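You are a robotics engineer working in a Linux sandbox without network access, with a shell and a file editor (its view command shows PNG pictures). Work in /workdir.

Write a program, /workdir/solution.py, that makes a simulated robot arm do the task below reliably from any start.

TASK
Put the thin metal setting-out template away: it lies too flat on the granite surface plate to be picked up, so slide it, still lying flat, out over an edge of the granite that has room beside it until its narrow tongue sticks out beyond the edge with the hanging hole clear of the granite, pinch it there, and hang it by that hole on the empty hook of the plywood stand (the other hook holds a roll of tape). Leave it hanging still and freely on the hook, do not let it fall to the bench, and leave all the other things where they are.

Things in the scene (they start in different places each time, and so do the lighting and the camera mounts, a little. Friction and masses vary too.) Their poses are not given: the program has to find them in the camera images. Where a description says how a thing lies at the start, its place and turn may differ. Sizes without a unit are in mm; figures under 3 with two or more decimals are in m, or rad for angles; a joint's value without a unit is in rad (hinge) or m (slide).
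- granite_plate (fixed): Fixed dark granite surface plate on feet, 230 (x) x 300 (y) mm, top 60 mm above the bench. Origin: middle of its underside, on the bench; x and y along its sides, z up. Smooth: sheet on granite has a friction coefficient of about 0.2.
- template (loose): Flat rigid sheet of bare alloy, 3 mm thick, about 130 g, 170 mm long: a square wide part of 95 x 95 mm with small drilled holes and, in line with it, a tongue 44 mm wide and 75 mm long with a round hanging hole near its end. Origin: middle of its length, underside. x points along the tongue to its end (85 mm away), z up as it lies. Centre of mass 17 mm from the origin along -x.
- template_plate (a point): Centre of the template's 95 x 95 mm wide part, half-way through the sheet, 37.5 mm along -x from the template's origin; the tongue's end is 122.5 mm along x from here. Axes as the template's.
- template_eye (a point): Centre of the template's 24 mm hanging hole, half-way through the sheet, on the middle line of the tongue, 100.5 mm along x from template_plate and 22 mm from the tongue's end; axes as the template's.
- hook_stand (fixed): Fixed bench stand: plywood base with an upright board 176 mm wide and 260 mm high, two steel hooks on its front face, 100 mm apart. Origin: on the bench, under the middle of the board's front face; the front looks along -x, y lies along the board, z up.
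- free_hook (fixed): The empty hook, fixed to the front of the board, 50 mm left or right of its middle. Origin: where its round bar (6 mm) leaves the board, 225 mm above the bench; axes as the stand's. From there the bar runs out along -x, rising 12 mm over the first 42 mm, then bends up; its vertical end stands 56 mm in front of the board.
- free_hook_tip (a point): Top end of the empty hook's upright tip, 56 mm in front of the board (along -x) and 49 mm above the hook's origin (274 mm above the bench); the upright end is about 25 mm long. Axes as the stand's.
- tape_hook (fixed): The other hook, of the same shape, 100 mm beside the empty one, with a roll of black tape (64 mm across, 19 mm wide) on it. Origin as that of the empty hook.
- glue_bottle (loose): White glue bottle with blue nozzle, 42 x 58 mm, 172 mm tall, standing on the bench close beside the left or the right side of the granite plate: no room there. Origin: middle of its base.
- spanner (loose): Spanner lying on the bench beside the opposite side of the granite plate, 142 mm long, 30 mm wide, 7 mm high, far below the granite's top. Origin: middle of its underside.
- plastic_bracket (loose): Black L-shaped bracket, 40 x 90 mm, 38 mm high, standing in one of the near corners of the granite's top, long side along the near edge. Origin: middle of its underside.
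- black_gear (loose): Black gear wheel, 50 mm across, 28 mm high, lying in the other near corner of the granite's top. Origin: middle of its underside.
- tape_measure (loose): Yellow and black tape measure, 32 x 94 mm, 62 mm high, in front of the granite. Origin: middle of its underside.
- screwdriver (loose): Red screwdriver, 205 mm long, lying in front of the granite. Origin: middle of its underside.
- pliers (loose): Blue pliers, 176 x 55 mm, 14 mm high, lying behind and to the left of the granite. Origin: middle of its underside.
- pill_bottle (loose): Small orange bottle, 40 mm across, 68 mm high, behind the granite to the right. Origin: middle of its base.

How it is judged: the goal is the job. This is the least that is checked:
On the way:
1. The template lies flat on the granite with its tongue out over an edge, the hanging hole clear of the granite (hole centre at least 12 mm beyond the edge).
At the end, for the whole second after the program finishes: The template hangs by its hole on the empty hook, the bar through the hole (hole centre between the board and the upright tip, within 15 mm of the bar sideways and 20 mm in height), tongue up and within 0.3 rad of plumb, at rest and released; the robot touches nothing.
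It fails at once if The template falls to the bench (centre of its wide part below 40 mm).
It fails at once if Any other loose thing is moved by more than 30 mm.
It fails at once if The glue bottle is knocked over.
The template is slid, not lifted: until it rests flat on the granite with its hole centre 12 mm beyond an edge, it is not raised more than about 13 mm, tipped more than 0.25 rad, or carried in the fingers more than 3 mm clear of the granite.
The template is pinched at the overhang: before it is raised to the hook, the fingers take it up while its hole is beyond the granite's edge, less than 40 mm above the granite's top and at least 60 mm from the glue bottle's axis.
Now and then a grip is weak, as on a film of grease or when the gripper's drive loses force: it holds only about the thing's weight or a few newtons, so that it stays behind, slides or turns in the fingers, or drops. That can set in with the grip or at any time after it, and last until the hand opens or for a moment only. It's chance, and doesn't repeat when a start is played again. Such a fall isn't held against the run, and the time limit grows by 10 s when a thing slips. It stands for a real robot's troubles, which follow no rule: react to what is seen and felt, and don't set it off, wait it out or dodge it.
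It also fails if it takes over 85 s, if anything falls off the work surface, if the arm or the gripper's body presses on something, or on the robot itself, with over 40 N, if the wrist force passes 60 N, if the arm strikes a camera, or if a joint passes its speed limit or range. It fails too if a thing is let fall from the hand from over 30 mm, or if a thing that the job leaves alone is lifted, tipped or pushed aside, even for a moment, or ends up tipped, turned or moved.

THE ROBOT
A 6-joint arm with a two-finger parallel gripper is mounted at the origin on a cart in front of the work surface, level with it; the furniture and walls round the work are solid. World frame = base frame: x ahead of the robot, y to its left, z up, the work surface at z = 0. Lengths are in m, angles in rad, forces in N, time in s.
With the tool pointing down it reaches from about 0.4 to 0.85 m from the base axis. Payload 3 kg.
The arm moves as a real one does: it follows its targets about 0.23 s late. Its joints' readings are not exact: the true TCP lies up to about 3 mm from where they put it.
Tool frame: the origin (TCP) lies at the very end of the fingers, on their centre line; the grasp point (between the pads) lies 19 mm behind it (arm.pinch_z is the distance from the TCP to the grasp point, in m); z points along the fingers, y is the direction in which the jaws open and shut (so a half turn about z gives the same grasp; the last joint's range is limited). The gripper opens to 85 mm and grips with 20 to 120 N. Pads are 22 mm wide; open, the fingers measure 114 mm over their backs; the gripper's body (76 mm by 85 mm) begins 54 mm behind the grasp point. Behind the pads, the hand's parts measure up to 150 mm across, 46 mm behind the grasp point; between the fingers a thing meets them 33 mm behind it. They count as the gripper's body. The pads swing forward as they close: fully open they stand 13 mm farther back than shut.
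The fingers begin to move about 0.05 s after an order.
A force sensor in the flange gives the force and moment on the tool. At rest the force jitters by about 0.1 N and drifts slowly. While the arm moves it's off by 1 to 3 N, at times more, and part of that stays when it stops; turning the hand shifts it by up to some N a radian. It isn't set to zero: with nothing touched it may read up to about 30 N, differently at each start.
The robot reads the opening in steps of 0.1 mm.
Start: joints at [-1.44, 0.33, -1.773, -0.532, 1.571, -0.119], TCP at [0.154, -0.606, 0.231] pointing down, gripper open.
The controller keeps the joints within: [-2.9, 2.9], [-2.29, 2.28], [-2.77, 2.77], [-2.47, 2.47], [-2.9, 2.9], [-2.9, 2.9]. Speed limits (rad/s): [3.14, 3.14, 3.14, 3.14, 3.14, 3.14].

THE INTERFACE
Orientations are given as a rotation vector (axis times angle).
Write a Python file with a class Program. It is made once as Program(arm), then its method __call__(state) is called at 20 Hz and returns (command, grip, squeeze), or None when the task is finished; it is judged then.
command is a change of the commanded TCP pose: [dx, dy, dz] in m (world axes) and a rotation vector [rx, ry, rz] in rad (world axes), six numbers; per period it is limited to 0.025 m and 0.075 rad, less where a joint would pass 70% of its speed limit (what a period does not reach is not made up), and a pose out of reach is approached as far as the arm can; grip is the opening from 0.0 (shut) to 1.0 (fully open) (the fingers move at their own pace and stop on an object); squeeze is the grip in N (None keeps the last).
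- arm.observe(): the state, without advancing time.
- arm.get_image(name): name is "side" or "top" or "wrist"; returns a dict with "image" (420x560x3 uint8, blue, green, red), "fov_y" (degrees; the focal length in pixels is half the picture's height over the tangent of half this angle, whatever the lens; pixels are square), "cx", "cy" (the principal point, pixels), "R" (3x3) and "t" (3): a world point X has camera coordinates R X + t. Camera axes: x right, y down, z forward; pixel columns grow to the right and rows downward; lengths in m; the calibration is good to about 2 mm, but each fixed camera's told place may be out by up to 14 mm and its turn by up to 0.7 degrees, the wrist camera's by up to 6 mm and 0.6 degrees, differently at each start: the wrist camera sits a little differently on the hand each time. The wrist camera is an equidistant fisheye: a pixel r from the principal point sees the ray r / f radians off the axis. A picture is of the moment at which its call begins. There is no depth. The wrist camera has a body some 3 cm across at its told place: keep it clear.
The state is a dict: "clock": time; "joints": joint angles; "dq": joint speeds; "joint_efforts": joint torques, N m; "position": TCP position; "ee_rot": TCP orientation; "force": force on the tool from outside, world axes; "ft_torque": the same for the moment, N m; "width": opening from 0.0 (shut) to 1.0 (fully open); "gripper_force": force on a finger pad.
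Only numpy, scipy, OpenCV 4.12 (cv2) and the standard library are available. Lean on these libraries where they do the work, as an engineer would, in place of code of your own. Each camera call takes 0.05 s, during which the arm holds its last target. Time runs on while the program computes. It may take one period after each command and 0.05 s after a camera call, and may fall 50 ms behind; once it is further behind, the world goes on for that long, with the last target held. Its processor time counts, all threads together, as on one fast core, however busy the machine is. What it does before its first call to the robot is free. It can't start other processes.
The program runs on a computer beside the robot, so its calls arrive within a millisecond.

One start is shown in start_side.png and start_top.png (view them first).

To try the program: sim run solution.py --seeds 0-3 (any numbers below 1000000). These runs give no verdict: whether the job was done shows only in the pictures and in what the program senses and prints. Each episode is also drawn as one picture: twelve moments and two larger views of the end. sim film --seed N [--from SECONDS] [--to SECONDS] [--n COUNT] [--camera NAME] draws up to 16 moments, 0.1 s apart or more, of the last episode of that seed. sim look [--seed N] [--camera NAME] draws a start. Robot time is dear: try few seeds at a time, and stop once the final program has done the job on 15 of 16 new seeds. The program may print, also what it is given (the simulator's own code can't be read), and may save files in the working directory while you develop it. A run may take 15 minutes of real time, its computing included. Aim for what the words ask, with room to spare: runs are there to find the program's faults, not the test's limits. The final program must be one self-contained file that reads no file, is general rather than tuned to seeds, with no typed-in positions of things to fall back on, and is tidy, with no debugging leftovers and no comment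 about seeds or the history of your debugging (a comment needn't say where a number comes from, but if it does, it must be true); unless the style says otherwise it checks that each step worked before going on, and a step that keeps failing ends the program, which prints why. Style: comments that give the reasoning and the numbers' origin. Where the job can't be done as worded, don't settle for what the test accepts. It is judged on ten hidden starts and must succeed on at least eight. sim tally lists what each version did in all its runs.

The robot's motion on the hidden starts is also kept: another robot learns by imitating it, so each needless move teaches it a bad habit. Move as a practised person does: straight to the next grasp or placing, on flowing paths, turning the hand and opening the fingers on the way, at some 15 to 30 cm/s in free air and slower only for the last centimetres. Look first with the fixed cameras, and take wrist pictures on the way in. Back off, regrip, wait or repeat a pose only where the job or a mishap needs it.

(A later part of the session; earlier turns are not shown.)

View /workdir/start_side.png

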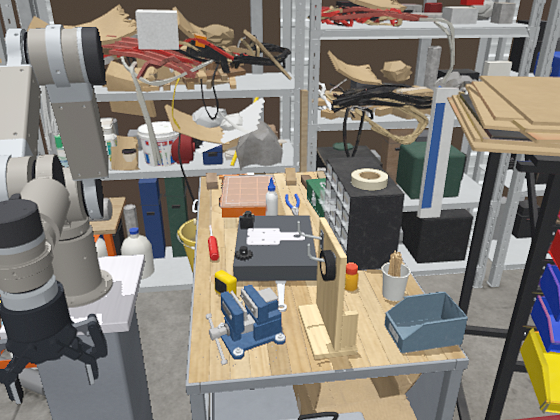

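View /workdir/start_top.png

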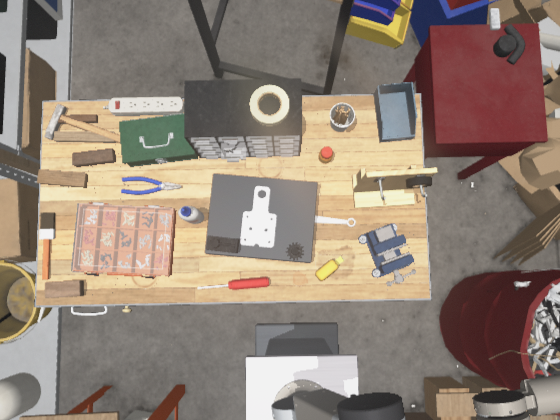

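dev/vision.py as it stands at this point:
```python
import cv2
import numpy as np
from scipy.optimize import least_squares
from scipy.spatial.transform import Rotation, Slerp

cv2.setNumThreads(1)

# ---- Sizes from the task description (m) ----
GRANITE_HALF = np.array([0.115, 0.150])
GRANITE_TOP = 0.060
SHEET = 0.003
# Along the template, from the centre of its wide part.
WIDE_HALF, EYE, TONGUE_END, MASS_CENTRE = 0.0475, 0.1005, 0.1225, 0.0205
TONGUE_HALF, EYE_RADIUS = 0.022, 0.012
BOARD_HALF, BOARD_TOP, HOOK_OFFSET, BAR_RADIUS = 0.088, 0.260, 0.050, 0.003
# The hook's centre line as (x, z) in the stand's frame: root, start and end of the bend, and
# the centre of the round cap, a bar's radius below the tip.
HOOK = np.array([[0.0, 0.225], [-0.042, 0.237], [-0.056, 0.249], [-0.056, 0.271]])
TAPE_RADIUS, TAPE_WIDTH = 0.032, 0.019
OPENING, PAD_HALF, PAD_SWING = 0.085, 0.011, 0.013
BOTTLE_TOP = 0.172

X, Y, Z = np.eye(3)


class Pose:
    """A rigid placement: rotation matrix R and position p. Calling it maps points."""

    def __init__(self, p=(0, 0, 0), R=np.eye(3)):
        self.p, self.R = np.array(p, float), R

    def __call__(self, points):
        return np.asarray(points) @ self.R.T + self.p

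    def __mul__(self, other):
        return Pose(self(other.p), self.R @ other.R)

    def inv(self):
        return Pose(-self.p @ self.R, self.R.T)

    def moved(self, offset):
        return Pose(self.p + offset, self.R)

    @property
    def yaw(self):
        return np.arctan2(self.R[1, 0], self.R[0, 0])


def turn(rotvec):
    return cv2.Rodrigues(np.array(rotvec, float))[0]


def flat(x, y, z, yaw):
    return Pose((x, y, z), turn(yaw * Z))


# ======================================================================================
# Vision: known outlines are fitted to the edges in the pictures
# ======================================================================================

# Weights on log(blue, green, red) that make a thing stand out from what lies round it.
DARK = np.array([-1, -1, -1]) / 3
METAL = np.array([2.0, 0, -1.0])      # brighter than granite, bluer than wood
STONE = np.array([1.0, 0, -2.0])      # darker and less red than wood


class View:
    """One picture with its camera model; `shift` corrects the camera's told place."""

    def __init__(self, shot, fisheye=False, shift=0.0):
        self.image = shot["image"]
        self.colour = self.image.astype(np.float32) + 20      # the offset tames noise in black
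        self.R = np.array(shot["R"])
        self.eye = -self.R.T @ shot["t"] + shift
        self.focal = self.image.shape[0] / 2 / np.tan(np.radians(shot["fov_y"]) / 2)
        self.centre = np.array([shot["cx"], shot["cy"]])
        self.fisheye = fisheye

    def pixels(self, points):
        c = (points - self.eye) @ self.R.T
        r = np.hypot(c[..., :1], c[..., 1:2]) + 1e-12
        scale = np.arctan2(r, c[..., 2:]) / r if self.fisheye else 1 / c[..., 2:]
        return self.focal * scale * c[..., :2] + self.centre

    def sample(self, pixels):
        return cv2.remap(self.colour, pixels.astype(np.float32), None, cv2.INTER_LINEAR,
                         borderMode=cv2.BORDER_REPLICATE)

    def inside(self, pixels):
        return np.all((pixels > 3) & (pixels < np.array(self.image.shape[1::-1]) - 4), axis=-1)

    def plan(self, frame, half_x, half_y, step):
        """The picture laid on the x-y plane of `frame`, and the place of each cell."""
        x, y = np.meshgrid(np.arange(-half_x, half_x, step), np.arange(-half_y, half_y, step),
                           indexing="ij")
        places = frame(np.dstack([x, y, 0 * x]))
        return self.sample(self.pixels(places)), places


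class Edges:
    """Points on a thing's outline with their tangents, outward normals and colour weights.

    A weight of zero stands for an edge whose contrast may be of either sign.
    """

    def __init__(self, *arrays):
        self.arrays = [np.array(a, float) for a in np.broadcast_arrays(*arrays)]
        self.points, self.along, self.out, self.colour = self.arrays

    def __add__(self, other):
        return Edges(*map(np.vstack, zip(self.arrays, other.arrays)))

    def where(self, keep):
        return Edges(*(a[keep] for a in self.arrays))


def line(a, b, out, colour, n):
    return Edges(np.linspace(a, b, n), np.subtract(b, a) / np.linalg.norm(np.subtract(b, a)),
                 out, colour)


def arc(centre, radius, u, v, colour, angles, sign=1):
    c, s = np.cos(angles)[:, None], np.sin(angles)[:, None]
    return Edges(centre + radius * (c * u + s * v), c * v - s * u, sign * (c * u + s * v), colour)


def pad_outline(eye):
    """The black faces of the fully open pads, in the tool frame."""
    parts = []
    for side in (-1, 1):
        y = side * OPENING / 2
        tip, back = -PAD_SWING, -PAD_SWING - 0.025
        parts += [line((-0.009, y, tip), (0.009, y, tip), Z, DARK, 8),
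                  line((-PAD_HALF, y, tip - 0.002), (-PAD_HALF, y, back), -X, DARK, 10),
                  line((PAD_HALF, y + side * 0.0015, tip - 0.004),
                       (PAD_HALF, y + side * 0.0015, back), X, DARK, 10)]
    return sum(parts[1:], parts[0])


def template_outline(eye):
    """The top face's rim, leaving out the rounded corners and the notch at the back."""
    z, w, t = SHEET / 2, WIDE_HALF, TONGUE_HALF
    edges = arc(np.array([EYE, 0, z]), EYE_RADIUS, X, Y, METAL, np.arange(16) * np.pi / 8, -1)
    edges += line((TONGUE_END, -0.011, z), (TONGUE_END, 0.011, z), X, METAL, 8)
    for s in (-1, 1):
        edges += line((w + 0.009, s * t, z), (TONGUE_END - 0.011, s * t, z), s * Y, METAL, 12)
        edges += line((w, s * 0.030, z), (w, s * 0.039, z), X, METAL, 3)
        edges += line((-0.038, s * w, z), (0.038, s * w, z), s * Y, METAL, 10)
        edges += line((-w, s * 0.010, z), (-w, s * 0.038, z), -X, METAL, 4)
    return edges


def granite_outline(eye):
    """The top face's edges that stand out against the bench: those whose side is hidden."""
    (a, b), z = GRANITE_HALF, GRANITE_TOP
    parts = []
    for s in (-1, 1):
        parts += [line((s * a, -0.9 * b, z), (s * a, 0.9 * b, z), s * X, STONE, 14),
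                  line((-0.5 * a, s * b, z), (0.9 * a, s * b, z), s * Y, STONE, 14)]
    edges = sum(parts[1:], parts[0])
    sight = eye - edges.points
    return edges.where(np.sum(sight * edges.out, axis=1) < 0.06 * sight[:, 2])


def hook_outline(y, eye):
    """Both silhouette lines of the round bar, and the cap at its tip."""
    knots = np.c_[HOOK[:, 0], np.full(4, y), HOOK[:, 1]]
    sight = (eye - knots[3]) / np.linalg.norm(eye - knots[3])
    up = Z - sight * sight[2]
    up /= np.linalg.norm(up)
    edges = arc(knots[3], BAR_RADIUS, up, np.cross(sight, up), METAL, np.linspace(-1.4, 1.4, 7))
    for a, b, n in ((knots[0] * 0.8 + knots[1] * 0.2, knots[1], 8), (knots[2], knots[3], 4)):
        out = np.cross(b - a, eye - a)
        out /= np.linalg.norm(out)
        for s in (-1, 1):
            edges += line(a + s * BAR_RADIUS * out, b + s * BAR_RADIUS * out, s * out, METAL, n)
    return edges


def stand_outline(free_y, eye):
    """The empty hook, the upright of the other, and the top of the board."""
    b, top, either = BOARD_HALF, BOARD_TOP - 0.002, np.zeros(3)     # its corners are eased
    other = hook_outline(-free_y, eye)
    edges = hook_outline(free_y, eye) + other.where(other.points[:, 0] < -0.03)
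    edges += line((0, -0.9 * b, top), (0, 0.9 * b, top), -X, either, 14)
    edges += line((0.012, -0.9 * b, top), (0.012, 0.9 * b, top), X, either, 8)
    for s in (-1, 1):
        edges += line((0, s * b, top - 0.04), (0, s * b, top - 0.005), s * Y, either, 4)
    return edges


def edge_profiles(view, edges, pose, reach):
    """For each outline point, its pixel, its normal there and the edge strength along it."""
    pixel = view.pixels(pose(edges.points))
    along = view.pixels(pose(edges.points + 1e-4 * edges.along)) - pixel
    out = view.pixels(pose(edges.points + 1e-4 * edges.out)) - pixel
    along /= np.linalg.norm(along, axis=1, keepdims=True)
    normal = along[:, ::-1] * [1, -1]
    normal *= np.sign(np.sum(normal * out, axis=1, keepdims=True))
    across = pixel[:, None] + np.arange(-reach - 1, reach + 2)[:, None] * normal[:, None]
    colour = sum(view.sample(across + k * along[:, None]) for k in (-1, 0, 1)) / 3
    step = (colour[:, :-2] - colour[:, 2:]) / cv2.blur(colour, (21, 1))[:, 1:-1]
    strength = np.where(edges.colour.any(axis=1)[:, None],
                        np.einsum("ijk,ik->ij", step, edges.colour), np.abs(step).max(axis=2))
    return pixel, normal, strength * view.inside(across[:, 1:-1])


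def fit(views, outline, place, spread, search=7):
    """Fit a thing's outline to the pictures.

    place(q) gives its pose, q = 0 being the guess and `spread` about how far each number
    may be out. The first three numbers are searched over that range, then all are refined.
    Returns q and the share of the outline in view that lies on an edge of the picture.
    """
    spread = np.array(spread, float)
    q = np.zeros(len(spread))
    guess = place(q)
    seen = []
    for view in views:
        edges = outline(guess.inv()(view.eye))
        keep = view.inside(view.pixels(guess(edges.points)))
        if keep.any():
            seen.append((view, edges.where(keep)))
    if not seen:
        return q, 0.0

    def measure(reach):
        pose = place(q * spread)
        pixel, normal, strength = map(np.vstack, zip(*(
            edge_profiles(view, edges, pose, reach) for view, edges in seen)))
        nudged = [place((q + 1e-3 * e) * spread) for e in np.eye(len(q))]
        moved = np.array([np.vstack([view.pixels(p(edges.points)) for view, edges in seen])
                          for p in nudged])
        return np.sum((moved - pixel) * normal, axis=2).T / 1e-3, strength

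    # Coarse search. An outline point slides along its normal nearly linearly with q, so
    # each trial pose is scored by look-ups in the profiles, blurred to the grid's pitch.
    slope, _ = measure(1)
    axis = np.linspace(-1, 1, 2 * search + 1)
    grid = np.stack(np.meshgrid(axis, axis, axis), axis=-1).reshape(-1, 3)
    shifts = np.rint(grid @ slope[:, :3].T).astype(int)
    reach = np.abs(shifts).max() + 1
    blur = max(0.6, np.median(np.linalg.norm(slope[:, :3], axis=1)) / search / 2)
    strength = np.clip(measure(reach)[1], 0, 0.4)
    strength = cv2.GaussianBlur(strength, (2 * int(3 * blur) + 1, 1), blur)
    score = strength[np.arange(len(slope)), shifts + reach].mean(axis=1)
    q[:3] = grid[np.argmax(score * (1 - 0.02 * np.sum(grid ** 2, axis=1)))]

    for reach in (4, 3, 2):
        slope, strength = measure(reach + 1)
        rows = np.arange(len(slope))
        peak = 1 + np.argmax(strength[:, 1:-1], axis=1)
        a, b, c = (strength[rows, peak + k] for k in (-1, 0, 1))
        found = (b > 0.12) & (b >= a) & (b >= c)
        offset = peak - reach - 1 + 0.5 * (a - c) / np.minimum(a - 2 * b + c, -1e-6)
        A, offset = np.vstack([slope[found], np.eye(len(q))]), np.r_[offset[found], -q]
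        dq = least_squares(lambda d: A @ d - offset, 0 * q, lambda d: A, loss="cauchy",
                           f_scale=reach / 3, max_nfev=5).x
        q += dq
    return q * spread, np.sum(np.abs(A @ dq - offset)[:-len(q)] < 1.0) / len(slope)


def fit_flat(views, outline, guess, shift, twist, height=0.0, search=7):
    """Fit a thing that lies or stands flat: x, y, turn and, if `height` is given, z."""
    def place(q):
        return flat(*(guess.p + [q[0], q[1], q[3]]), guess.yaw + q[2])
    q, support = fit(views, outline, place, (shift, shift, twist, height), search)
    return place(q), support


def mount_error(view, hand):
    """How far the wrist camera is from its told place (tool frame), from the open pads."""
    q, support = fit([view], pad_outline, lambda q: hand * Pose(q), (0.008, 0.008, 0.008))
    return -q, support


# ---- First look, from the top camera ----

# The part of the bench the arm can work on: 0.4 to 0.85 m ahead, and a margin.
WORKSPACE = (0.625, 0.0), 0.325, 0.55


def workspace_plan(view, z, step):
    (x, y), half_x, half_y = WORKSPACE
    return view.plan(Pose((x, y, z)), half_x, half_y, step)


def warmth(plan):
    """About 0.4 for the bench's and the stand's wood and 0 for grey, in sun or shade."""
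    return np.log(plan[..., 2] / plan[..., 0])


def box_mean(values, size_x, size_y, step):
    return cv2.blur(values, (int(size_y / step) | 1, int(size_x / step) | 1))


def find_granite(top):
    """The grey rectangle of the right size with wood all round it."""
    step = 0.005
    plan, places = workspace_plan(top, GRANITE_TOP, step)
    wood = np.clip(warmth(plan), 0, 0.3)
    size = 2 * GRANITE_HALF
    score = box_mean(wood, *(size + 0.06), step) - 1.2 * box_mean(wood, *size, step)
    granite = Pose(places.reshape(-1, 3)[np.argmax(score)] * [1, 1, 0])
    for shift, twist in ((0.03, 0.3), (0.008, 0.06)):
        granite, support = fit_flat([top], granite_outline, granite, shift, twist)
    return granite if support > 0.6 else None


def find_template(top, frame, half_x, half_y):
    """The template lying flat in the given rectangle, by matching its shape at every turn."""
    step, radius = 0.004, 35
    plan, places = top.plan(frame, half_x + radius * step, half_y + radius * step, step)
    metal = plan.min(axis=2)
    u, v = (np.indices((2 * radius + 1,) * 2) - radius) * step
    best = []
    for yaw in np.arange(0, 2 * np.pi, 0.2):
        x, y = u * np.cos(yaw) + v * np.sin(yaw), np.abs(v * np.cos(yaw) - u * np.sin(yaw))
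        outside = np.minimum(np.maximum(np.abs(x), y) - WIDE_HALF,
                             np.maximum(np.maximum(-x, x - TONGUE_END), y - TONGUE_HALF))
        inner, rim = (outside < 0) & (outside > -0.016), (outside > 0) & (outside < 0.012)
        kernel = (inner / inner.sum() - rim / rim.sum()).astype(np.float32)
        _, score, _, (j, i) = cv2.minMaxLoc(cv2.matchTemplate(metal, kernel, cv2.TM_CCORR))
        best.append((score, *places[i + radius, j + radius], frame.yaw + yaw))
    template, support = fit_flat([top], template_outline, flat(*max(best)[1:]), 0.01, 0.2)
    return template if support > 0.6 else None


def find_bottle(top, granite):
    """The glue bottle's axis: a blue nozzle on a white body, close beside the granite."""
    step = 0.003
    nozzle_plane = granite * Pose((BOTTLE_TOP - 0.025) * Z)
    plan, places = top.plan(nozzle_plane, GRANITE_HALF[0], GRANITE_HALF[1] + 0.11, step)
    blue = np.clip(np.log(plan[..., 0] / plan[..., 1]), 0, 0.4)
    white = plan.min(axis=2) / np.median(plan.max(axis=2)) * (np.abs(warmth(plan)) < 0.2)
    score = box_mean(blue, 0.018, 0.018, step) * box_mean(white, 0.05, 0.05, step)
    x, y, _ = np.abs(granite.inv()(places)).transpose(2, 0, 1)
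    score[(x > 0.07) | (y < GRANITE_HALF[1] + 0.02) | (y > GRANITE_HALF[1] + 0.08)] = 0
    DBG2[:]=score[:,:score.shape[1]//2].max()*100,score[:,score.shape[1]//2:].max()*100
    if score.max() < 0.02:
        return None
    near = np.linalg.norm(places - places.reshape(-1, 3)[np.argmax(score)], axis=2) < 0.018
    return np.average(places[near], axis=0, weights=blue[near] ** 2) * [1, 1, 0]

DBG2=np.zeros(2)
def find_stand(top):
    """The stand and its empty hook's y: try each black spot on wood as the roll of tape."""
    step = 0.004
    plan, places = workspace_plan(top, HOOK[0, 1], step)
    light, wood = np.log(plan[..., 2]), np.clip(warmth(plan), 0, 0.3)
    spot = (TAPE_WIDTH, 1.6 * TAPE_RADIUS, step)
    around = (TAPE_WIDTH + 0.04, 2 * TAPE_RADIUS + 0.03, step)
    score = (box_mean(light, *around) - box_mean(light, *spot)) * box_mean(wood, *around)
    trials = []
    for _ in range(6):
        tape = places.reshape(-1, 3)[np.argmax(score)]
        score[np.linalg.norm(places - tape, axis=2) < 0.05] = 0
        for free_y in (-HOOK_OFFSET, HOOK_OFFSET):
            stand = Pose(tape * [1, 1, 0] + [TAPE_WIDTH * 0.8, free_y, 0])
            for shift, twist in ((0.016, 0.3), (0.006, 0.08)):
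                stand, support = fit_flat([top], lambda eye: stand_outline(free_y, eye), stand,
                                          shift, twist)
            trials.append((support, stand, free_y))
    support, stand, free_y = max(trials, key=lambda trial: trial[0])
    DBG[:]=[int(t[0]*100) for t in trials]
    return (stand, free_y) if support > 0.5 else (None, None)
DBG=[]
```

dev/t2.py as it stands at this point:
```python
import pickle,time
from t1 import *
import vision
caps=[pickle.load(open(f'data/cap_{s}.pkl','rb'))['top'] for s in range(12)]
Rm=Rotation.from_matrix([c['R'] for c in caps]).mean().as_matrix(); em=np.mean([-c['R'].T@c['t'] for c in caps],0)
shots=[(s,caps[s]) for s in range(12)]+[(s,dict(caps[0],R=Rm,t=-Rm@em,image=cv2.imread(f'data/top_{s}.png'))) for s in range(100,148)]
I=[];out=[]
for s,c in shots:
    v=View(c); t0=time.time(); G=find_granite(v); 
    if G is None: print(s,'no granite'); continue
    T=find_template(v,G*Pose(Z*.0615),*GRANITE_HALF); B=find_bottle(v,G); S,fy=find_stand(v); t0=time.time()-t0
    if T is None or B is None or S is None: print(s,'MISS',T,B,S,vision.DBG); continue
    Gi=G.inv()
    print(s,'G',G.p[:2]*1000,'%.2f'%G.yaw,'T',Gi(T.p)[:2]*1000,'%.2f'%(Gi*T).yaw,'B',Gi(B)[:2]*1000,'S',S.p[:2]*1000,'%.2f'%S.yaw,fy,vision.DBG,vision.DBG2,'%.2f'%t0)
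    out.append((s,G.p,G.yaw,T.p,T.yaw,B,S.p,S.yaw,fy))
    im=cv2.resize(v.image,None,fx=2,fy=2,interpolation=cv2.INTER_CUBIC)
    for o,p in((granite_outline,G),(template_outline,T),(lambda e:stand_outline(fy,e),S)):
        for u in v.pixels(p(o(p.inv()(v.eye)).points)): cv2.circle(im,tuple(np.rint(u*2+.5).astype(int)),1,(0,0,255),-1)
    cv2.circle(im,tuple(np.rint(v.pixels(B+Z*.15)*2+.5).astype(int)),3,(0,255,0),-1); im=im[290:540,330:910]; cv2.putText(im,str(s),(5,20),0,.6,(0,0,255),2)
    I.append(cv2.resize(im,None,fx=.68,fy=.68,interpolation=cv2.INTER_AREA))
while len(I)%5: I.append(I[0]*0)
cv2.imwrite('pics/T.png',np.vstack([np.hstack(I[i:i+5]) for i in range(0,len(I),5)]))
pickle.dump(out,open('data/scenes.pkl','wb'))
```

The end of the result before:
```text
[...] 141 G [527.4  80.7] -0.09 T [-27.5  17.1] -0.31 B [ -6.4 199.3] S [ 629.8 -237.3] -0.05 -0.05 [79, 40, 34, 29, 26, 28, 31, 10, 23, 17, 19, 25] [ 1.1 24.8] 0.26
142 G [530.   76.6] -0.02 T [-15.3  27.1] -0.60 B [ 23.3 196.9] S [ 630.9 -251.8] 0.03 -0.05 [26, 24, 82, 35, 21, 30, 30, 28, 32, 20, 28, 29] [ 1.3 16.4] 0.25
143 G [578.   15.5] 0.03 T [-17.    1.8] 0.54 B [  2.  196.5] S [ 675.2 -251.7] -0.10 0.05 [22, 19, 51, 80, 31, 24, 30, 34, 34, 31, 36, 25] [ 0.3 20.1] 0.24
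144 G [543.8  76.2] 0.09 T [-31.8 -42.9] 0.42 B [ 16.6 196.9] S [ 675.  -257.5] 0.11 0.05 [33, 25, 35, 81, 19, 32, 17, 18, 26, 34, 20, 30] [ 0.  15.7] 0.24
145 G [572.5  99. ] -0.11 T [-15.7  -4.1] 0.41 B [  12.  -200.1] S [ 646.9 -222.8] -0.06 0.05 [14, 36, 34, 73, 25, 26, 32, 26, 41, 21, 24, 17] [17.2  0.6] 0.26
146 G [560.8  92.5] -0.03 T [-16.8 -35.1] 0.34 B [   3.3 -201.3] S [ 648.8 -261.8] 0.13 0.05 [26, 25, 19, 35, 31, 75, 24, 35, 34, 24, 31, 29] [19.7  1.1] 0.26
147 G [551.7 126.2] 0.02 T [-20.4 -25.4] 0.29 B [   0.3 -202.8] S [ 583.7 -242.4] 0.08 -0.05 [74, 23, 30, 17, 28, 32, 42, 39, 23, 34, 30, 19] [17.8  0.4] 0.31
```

```bash
cd /workdir; python3 - <<'E'
s=open('dev/vision.py').read()
a=s.index('    light, wood = np.log'); b=s.index('    trials = []')
s=s[:a]+'''    light = box_mean(np.log(plan[..., 2]), 0.012, 1.4 * TAPE_RADIUS, step)
    wood = box_mean(np.clip(warmth(plan), 0, 0.3), 0.012, 1.4 * TAPE_RADIUS, step)
    fore, aside = int(0.030 / step), int(2 * TAPE_RADIUS / step)

    def least_of_pair(values, cells, axis):
        return np.minimum(np.roll(values, cells, axis), np.roll(values, -cells, axis))

    contrast = np.minimum(least_of_pair(light, fore, 0), least_of_pair(light, aside, 1)) - light
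    score = contrast * least_of_pair(wood, fore, 0)
'''+s[b:]
s=s.replace("for _ in range(6):\n        tape","for _ in range(3):\n        tape")
s=s.replace("((0.016, 0.3), (0.006, 0.08))","((0.02, 0.25), (0.008, 0.08))")
s=s.replace('''    granite = Pose(places.reshape(-1, 3)[np.argmax(score)] * [1, 1, 0])
''','''    granite = Pose(places.reshape(-1, 3)[np.argmax(score)] * [1, 1, 0]); g0=granite
''').replace("    return granite if support","    DBG3[:]=*((granite.p-g0.p)[:2]*1000),support*100\n    return granite if support").replace("DBG=[]","DBG=[];DBG3=np.zeros(3)")
open('dev/vision.py','w').write(s)
E
sed -i "s/vision.DBG2/vision.DBG3/; s/'no granite'/'no granite',vision.DBG3/" dev/t2.py
OMP_NUM_THREADS=1 python3 dev/t2.py | sed 's/T \[.*S \[/S [/'
```

```text
0 G [562.8  67.8] -0.13 S [ 618.9 -257. ] 0.04 0.05 [51, 79, 34, 35, 37, 12] [-2.2 -2.2 76.8] 0.16
1 G [507.7 119.6] 0.11 S [ 667.7 -187.9] -0.08 0.05 [26, 80, 34, 43, 32, 42] [-2.3  4.6 91.1] 0.17
2 G [537.   32.4] 0.10 S [ 688.4 -280.4] -0.05 -0.05 [31, 14, 81, 28, 26, 41] [ 2.   2.4 76.8] 0.15
3 G [562.3  90.4] -0.07 S [ 641.1 -215.8] 0.11 -0.05 [73, 35, 37, 34, 25, 13] [  2.3   0.4 100. ] 0.16
4 G [524.   99.4] -0.11 S [ 615.2 -207.6] -0.04 0.05 [29, 78, 32, 28, 23, 19] [  4.   -0.6 100. ] 0.14
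5 G [528.1  62.3] 0.03 S [ 654.9 -233.4] -0.01 0.05 [26, 75, 35, 39, 17, 31] [ -1.9   2.3 100. ] 0.14
6 MISS <vision.Pose object at 0x7fa50d6a9c10> [ 0.5 -0.1  0. ] None [35, 19, 32, 37, 25, 21]
7 G [570.3  70.9] -0.06 S [ 646.4 -266.1] 0.05 0.05 [36, 40, 48, 82, 24, 19] [  0.3   0.9 100. ] 0.14
8 MISS <vision.Pose object at 0x7fa50d6a90d0> [0.6 0.3 0. ] None [40, 26, 12, 26, 26, 39]
9 MISS <vision.Pose object at 0x7fa50d6a8950> [0.6 0.3 0. ] None [31, 41, 15, 34, 35, 28]
10 G [550.8  78.4] -0.09 S [ 654.  -263.9] -0.04 0.05 [30, 79, 39, 29, 28, 15] [  0.8  -1.6 100. ] 0.13
11 MISS <vision.Pose object at 0x7fa50d6a8cb0> [0.5 0.3 0. ] None [20, 15, 34, 40, 35, 40]
100 G [541.1  51.1] -0.13 S [ 661.4 -241.7] -0.05 0.05 [35, 34, 40, 76, 36, 39] [ -3.9  -3.9 100. ] 0.13
101 G [525.5  56. ] -0.12 S [ 642.5 -248.8] 0.06 0.05 [31, 74, 31, 21, 20, 17] [ 0.5  1.  76.8] 0.14
102 G [540.4  50.4] -0.01 S [ 678.1 -240.2] 0.06 0.05 [24, 84, 29, 42, 32, 35] [ 0.4  0.4 78.6] 0.16
103 G [549.   99.6] -0.07 S [ 657.9 -240.9] -0.08 -0.05 [78, 18, 23, 21, 32, 39] [ -1.   -0.4 100. ] 0.15
104 no granite [-5.4  1.7 50. ]
105 G [577.7  57. ] -0.03 S [ 694.6 -260. ] -0.03 0.05 [35, 36, 26, 79, 26, 35] [  2.7  -3.  100. ] 0.14
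106 G [543.1  52.3] -0.04 S [ 640.8 -256.4] 0.06 0.05 [29, 34, 23, 13, 41, 91] [ -1.9  -2.7 100. ] 0.14
107 G [565.5  45.4] 0.02 S [ 660.9 -268. ] -0.10 0.05 [18, 13, 51, 81, 37, 37] [  0.5   0.4 100. ] 0.15
108 G [521.5  61.6] 0.00 S [ 658.1 -253.4] 0.01 0.05 [34, 82, 23, 30, 28, 26] [ 1.5  1.6 76.8] 0.16
109 G [531.9  83.1] -0.05 S [ 587.3 -269.2] -0.11 -0.05 [81, 36, 31, 32, 32, 18] [-3.1 -1.9 92.9] 0.16
110 G [534.5  68.5] -0.12 S [ 604.4 -262.4] -0.10 -0.05 [84, 41, 36, 37, 26, 13] [ -0.5  -1.5 100. ] 0.16
111 G [558.5   0.5] 0.05 S [ 674.  -303.3] -0.07 -0.05 [76, 39, 29, 29, 29, 32] [-1.5  0.5 75. ] 0.16
112 G [534.1  26. ] 0.06 S [ 671.8 -260.5] -0.07 -0.05 [85, 31, 26, 37, 31, 31] [ -0.9   1.  100. ] 0.16
113 G [569.4  83.2] -0.10 S [ 641.8 -203.1] -0.07 0.05 [26, 18, 14, 74, 20, 36] [ -0.6   3.2 100. ] 0.16
114 G [534.7  98.1] -0.02 S [ 661.3 -260.2] 0.03 0.05 [41, 80, 29, 26, 30, 36] [-0.3  3.1 94.6] 0.16
115 G [525.2  77. ] -0.00 S [ 653.9 -234.9] -0.05 0.05 [34, 79, 26, 21, 37, 39] [  0.2   2.  100. ] 0.15
116 MISS <vision.Pose object at 0x7fa50d6abb90> [0.6 0.3 0. ] None [32, 40, 34, 12, 25, 30]
117 G [576.1  50.2] -0.07 S [ 654.6 -282.5] -0.14 -0.05 [80, 19, 36, 34, 45, 34] [  1.1   0.2 100. ] 0.14
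118 G [556.5 118.2] -0.10 S [ 587.  -228.2] -0.10 -0.05 [78, 34, 26, 12, 31, 36] [  1.5  -1.8 100. ] 0.15
119 G [541.2 122. ] -0.07 S [ 634.8 -214.8] 0.13 0.05 [36, 74, 20, 15, 24, 28] [-3.8  2.  98.2] 0.13
120 G [559.8  82.3] 0.03 S [ 668.2 -246.9] 0.06 0.05 [27, 14, 35, 81, 39, 45] [ -0.2  -2.7 100. ] 0.15
121 G [556.8  35.4] 0.01 S [ 664.3 -247.2] -0.11 -0.05 [71, 25, 20, 30, 35, 34] [ 1.8  0.4 96.4] 0.15
122 MISS <vision.Pose object at 0x7fa50d6aaab0> [ 0.5 -0.1  0. ] None [32, 31, 21, 17, 34, 42]
123 G [544.6  62.4] 0.04 S [ 679.7 -244.7] -0.08 -0.05 [16, 12, 89, 36, 37, 35] [ -0.4   2.4 100. ] 0.14
124 G [518.4  33.3] -0.05 S [ 654.6 -285. ] 0.10 -0.05 [82, 35, 27, 18, 31, 37] [ -1.6  -1.7 100. ] 0.14
125 MISS <vision.Pose object at 0x7fa50d6a8dd0> [0.6 0.3 0. ] None [30, 24, 35, 30, 14, 19]
126 G [576.7 111.9] -0.05 S [ 675.6 -198. ] 0.04 0.05 [40, 82, 31, 7, 41, 39] [  1.7   1.9 100. ] 0.14
127 G [578.5  70.5] 0.05 S [ 682.6 -230.1] -0.03 -0.05 [82, 37, 37, 31, 28, 30] [  3.5   0.5 100. ] 0.14
128 G [585.   89.2] -0.01 S [ 696.8 -196.7] -0.01 0.05 [41, 87, 21, 29, 19, 34] [  5.   -0.8 100. ] 0.15
129 G [511.1  48.6] 0.06 S [ 643.  -250.1] -0.03 0.05 [32, 75, 32, 40, 23, 13] [ 1.1 -1.4 76.8] 0.15
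130 G [568.5  75.2] -0.01 S [ 680.3 -256.7] 0.03 0.05 [37, 32, 35, 21, 32, 81] [-1.5  0.2 96.4] 0.15
131 G [568.7  87.2] -0.12 S [ 674.4 -218. ] 0.03 0.05 [42, 80, 31, 30, 36, 14] [ -1.3   2.2 100. ] 0.15
132 G [577.5 127.4] 0.07 S [ 670.2 -257.3] 0.02 0.05 [41, 36, 32, 28, 41, 86] [  2.5   2.4 100. ] 0.17
133 G [515.2  91.8] 0.02 S [ 645.3 -252.9] 0.11 0.05 [41, 76, 32, 42, 25, 29] [  0.2   1.8 100. ] 0.15
134 G [508.9  76.3] 0.06 S [ 610.7 -260.2] 0.01 0.05 [30, 86, 29, 40, 36, 26] [-1.1  1.3 94.6] 0.15
135 G [572.   68.8] -0.13 S [ 672.8 -259.9] -0.13 0.05 [20, 10, 50, 78, 21, 32] [ 2.   3.8 82.1] 0.17
136 G [575.   79.7] -0.07 S [ 655.9 -264.4] -0.05 0.05 [39, 78, 30, 32, 39, 40] [ 0.  -0.3 85.7] 0.17
137 G [534.   51.3] 0.03 S [ 663.1 -277.4] 0.12 -0.05 [82, 40, 21, 17, 21, 30] [-1.   1.3 82.1] 0.15
138 MISS <vision.Pose object at 0x7fa50b31de50> [ 0.5 -0.2  0. ] None [25, 18, 21, 37, 28, 42]
139 G [541.8 101.2] -0.14 S [ 651.8 -277.3] 0.10 0.05 [28, 17, 29, 29, 37, 56] [ 1.8  1.2 76.8] 0.13
140 G [559.6 117.9] -0.09 S [ 644.2 -259.8] 0.04 -0.05 [82, 28, 28, 17, 28, 32] [ -0.4   2.9 100. ] 0.18
141 G [527.4  80.7] -0.09 S [ 629.8 -237.3] -0.05 -0.05 [78, 40, 35, 34, 20, 13] [  2.4   0.7 100. ] 0.19
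142 MISS <vision.Pose object at 0x7fa50b31e4b0> [0.6 0.3 0. ] None [17, 20, 28, 34, 25, 30]
143 G [578.   15.5] 0.03 S [ 675.2 -251.7] -0.10 0.05 [51, 80, 20, 18, 19, 28] [ 3.   0.5 97.6] 0.16
144 MISS <vision.Pose object at 0x7fa50b31f050> [0.5 0.3 0. ] None [29, 36, 24, 19, 26, 36]
145 G [572.5  99. ] -0.11 S [ 646.9 -222.8] -0.06 0.05 [35, 73, 31, 26, 23, 39] [ -2.5  -1.  100. ] 0.15
146 MISS <vision.Pose object at 0x7fa50b31edb0> [ 0.6 -0.1  0. ] None [35, 36, 31, 37, 24, 36]
147 G [551.7 126.2] 0.02 S [ 583.7 -242.4] 0.08 -0.05 [74, 39, 31, 43, 14, 17] [ 1.7  1.2 91.1] 0.15
```

```bash
cd /workdir; python3 - <<'E'
s=open('dev/vision.py').read()
a=s.index('def find_stand'); b=s.index('DBG=[]')
s=s[:a]+'''def find_stand(top):
    """The stand and its empty hook's y: a black roll, a steel bar beside it, wood between."""
    step = 0.0025
    plan, places = workspace_plan(top, HOOK[0, 1], step)

    def at(values, x, y):
        return np.roll(values, (-round(x / step), -round(y / step)), (0, 1))

    def ridge(values, x, y):
        return np.maximum(values - np.maximum(at(values, x, y), at(values, -x, -y)), 0)

    roll = ridge(box_mean(-np.log(plan[..., 2]), 0.012, 0.045, step), 0.028, 0)
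    bar = ridge(box_mean(np.log(plan) @ METAL, 0.025, 0.005, step), 0, 0.01)
    bar = cv2.dilate(bar, np.ones((9, 9)))      # the stand's turn shifts it by up to 10 mm
    wood = box_mean(np.clip(warmth(plan), 0, 0.3), 0.03, 0.02, step)
    trials = []
    for free_y in (-HOOK_OFFSET, HOOK_OFFSET):
        score = roll * at(bar, -0.012, 2 * free_y) * at(wood, 0, free_y) * at(wood, -0.035, free_y)
        for _ in range(2):
            tape = places.reshape(-1, 3)[np.argmax(score)]; sc=score.max()
            score[np.linalg.norm(places - tape, axis=2) < 0.04] = 0
            stand = Pose(tape * [1, 1, 0] + [TAPE_WIDTH * 0.8, free_y, 0])
            for shift, twist in ((0.02, 0.25), (0.02, 0.1)):
                stand, support = fit_flat([top], lambda eye: stand_outline(free_y, eye), stand,
                                          shift, twist)
            trials.append((support, stand, free_y,sc))
    support, stand, free_y,_ = max(trials, key=lambda trial: trial[0])
    DBG[:]=[(int(t[0]*100),int(t[3]*1000)) for t in trials]
    return (stand, free_y) if support > 0.6 else (None, None)
'''+s[b:]
s=s.replace("STONE = np.array([1.0, 0, -2.0])      # darker and less red than wood","STONE = np.array([2.0, 0, -2.3])      # greyer than wood, whether that is in sun or shade")
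open('dev/vision.py','w').write(s)
E
OMP_NUM_THREADS=1 python3 dev/t2.py | sed 's/T \[.*S \[/S [/'
```

```text
0 G [562.9  67.6] -0.13 S [ 618.9 -257. ] 0.04 0.05 [(73, 17), (42, 8), (80, 42), (41, 5)] [ -2.1  -2.4 100. ] 0.14
1 G [509.1 119. ] 0.11 S [ 667.7 -187.9] -0.08 0.05 [(74, 8), (50, 6), (80, 77), (24, 8)] [-0.9  4.  98.2] 0.13
2 G [536.2  32.4] 0.09 S [ 688.4 -280.4] -0.05 -0.05 [(81, 50), (32, 7), (71, 17), (26, 9)] [ 1.2  2.4 98.2] 0.13
3 G [562.5  90.4] -0.07 S [ 641.1 -215.8] 0.11 -0.05 [(73, 35), (34, 10), (65, 16), (35, 4)] [  2.5   0.4 100. ] 0.13
4 G [524.6 100.6] -0.11 S [ 615.2 -207.6] -0.04 0.05 [(69, 19), (23, 9), (78, 91), (36, 5)] [ 4.6  0.6 75. ] 0.14
5 G [528.4  61.7] 0.03 S [ 654.9 -233.4] -0.01 0.05 [(48, 23), (69, 17), (76, 76), (29, 10)] [ -1.6   1.7 100. ] 0.15
6 G [553.2  53.1] -0.01 S [ 664.4 -235.4] 0.06 -0.05 [(78, 27), (36, 9), (70, 18), (26, 8)] [ -1.8  -1.9 100. ] 0.15
7 G [570.6  70.9] -0.06 S [ 646.4 -266.1] 0.05 0.05 [(75, 20), (48, 10), (82, 70), (30, 6)] [  0.6   0.9 100. ] 0.14
8 G [562.4  77.7] -0.03 S [ 680.1 -238.1] -0.04 -0.05 [(76, 38), (34, 8), (69, 35), (48, 7)] [  2.4   2.7 100. ] 0.15
9 G [552.7  91.7] 0.06 S [ 686.1 -261.7] 0.10 0.05 [(39, 12), (74, 8), (81, 63), (53, 6)] [ -2.3   1.7 100. ] 0.15
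10 G [551.  78.] -0.09 S [ 654.  -263.9] -0.04 0.05 [(47, 14), (39, 6), (79, 50), (30, 2)] [  1.  -2. 100.] 0.16
11 G [504.1  82.2] 0.06 S [ 652.8 -270. ] -0.02 0.05 [(78, 9), (45, 7), (85, 59), (35, 6)] [ -0.9   2.2 100. ] 0.15
100 G [541.8  51.6] -0.13 S [ 661.5 -241.7] -0.05 0.05 [(50, 14), (65, 6), (76, 48), (40, 5)] [-3.2 -3.4 96.4] 0.16
101 G [526.   55.7] -0.11 S [ 642.5 -248.8] 0.06 0.05 [(65, 15), (26, 12), (73, 69), (32, 7)] [ 1.   0.7 76.8] 0.15
102 G [540.7  50.6] -0.01 S [ 678.1 -240.2] 0.06 0.05 [(76, 7), (39, 4), (84, 53), (35, 3)] [ 0.7  0.6 87.5] 0.15
103 G [549.3 100.2] -0.07 S [ 657.9 -240.9] -0.08 -0.05 [(78, 40), (24, 15), (36, 19), (34, 13)] [ -0.7   0.2 100. ] 0.14
104 G [551.2  37.9] 0.11 S [ 681.6 -254.6] -0.01 -0.05 [(76, 41), (46, 12), (71, 21), (36, 13)] [-3.8  2.9 75. ] 0.16
105 G [577.2  57. ] -0.03 S [ 694.6 -260. ] -0.03 0.05 [(47, 10), (45, 9), (78, 58), (40, 7)] [  2.2  -3.  100. ] 0.15
106 G [543.3  52.5] -0.04 S [ 640.8 -256.4] 0.06 0.05 [(35, 16), (42, 6), (91, 50), (26, 11)] [ -1.7  -2.5 100. ] 0.16
107 G [565.7  45.5] 0.02 S [ 660.9 -268. ] -0.10 0.05 [(28, 13), (37, 11), (81, 73), (34, 3)] [  0.7   0.5 100. ] 0.17
108 G [521.9  60.9] 0.01 S [ 658.1 -253.4] 0.01 0.05 [(76, 18), (29, 15), (82, 56), (30, 10)] [ 1.9  0.9 96.4] 0.15
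109 G [532.7  83.2] -0.05 S [ 587.3 -269.2] -0.11 -0.05 [(81, 58), (26, 10), (74, 25), (36, 5)] [ -2.3  -1.8 100. ] 0.17
110 G [534.8  68.7] -0.12 S [ 604.4 -262.4] -0.10 -0.05 [(84, 49), (42, 16), (76, 19), (40, 8)] [ -0.2  -1.3 100. ] 0.14
111 G [558.9   0.5] 0.05 S [ 674.  -303.3] -0.07 -0.05 [(76, 18), (34, 6), (24, 3), (39, 3)] [-1.1  0.5 75. ] 0.15
112 G [534.2  26.1] 0.06 S [ 671.8 -260.5] -0.07 -0.05 [(85, 51), (43, 8), (76, 14), (41, 7)] [ -0.8   1.1 100. ] 0.14
113 G [569.5  81.9] -0.10 S [ 641.8 -203.1] -0.07 0.05 [(67, 22), (36, 6), (74, 68), (35, 4)] [-0.5  1.9 76.8] 0.14
114 G [535.3  98.4] -0.03 S [ 661.3 -260.2] 0.03 0.05 [(73, 22), (25, 20), (80, 90), (37, 6)] [  0.3   3.4 100. ] 0.15
115 G [525.7  77.1] -0.00 S [ 653.9 -234.9] -0.05 0.05 [(42, 15), (71, 11), (79, 69), (26, 5)] [  0.7   2.1 100. ] 0.14
116 G [558.7  82.3] -0.03 S [ 656.1 -257.4] -0.14 0.05 [(21, 9), (37, 7), (76, 39), (34, 5)] [-1.3  2.3 98.2] 0.15
117 G [575.6  49.3] -0.07 S [ 654.6 -282.5] -0.14 -0.05 [(79, 53), (24, 9), (74, 9), (21, 6)] [ 0.6 -0.7 81. ] 0.15
118 G [556.8 119.3] -0.10 S [ 587.  -228.2] -0.10 -0.05 [(78, 65), (79, 14), (71, 22), (40, 15)] [  1.8  -0.7 100. ] 0.13
119 G [541.9 122.1] -0.07 S [ 634.8 -214.8] 0.13 0.05 [(31, 19), (67, 11), (74, 75), (41, 7)] [ -3.1   2.1 100. ] 0.14
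120 G [560.   82.2] 0.03 S [ 668.2 -246.9] 0.06 0.05 [(76, 14), (43, 10), (82, 74), (26, 3)] [  0.   -2.8 100. ] 0.14
121 G [556.9  34.8] 0.01 S [ 664.3 -247.2] -0.11 -0.05 [(73, 21), (31, 9), (68, 3), (29, 2)] [ 1.9 -0.2 76.8] 0.16
122 G [541.6  86. ] -0.06 S [ 671.3 -250.9] -0.10 -0.05 [(84, 21), (37, 5), (74, 11), (35, 4)] [ 1.6  1.  98.2] 0.14
123 G [544.8  62.6] 0.04 S [ 679.7 -244.7] -0.08 -0.05 [(89, 41), (36, 15), (81, 24), (31, 10)] [ -0.2   2.6 100. ] 0.15
124 G [518.8  33.2] -0.05 S [ 654.6 -285. ] 0.10 -0.05 [(82, 30), (36, 8), (75, 13), (58, 8)] [ -1.2  -1.8 100. ] 0.14
125 G [580.   73.7] -0.11 S [ 647.4 -264.6] 0.06 -0.05 [(79, 27), (79, 6), (73, 14), (36, 10)] [ -0.   -1.3 100. ] 0.14
126 G [576.4 111.9] -0.05 S [ 675.6 -198. ] 0.04 0.05 [(35, 22), (75, 18), (82, 62), (31, 4)] [  1.4   1.9 100. ] 0.15
127 G [578.2  70.4] 0.05 S [ 682.6 -230.1] -0.03 -0.05 [(82, 48), (40, 5), (32, 20), (26, 10)] [  3.2   0.4 100. ] 0.15
128 G [584.4  89.2] -0.01 S [ 696.8 -196.7] -0.01 0.05 [(37, 7), (82, 7), (87, 38), (29, 9)] [  4.4  -0.8 100. ] 0.14
129 G [511.3  49.6] 0.06 S [ 643.  -250.1] -0.03 0.05 [(42, 12), (30, 11), (75, 80), (41, 6)] [  1.3  -0.4 100. ] 0.14
130 G [568.7  75.2] -0.01 S [ 680.3 -256.7] 0.03 0.05 [(52, 15), (31, 14), (81, 54), (35, 7)] [ -1.3   0.2 100. ] 0.14
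131 G [569.2  88.6] -0.12 S [ 674.4 -218. ] 0.03 0.05 [(35, 26), (73, 12), (80, 92), (31, 13)] [-0.8  3.6 75. ] 0.15
132 G [577.1 127.2] 0.07 S [ 670.2 -257.3] 0.02 0.05 [(42, 11), (35, 6), (86, 52), (26, 3)] [  2.1   2.2 100. ] 0.14
133 G [515.4  91.6] 0.02 S [ 645.3 -252.9] 0.11 0.05 [(70, 18), (50, 13), (76, 63), (36, 9)] [  0.4   1.6 100. ] 0.15
134 G [509.2  76.4] 0.06 S [ 610.7 -260.2] 0.01 0.05 [(80, 15), (35, 10), (86, 83), (30, 4)] [-0.8  1.4 96.4] 0.15
135 G [572.1  68.1] -0.13 S [ 672.8 -259.9] -0.13 0.05 [(28, 25), (71, 9), (78, 51), (30, 5)] [ 2.1  3.1 75. ] 0.17
136 G [574.7  80.9] -0.07 S [ 656.  -264.4] -0.05 0.05 [(70, 13), (39, 11), (78, 60), (36, 8)] [-0.3  0.9 66.7] 0.15
137 G [534.2  50.6] 0.04 S [ 663.1 -277.4] 0.12 -0.05 [(82, 33), (43, 8), (42, 12), (37, 11)] [-0.8  0.6 98.2] 0.16
138 G [559.9   4.2] -0.02 S [ 654.2 -277.1] 0.01 0.05 [(75, 8), (52, 7), (84, 21), (30, 2)] [ -0.1  -0.8 100. ] 0.14
139 G [541.9 102.2] -0.14 S [ 638.1 -280. ] 0.07 0.05 [(79, 14), (26, 12), (86, 44), (31, 8)] [ 1.9  2.2 98.2] 0.14
140 G [560.  117.9] -0.09 S [ 644.2 -259.8] 0.04 -0.05 [(82, 24), (53, 7), (75, 8), (25, 7)] [  0.    2.9 100. ] 0.14
141 G [527.6  80.6] -0.10 S [ 629.8 -237.3] -0.05 -0.05 [(79, 39), (42, 13), (71, 15), (42, 7)] [  2.6   0.6 100. ] 0.14
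142 G [530.2  76.6] -0.02 S [ 630.9 -251.8] 0.03 -0.05 [(82, 42), (20, 14), (75, 24), (32, 8)] [  0.2   1.6 100. ] 0.14
143 G [577.7  14.6] 0.03 S [ 675.2 -251.7] -0.10 0.05 [(74, 8), (26, 7), (80, 50), (30, 3)] [ 2.7 -0.4 73.8] 0.14
144 G [544.3  76.4] 0.09 S [ 675.  -257.5] 0.11 0.05 [(75, 10), (37, 6), (82, 36), (34, 6)] [-0.7  1.4 98.2] 0.14
145 G [572.8  99. ] -0.11 S [ 646.9 -222.8] -0.06 0.05 [(65, 21), (34, 13), (73, 97), (35, 5)] [ -2.2  -1.  100. ] 0.15
146 G [561.2  91.5] -0.03 S [ 648.8 -261.8] 0.13 0.05 [(39, 6), (30, 5), (75, 48), (36, 4)] [ 1.2 -3.5 75. ] 0.15
147 G [551.8 125.6] 0.02 S [ 583.7 -242.4] 0.08 -0.05 [(73, 47), (41, 12), (29, 20), (69, 11)] [  1.8   0.6 100. ] 0.16
```

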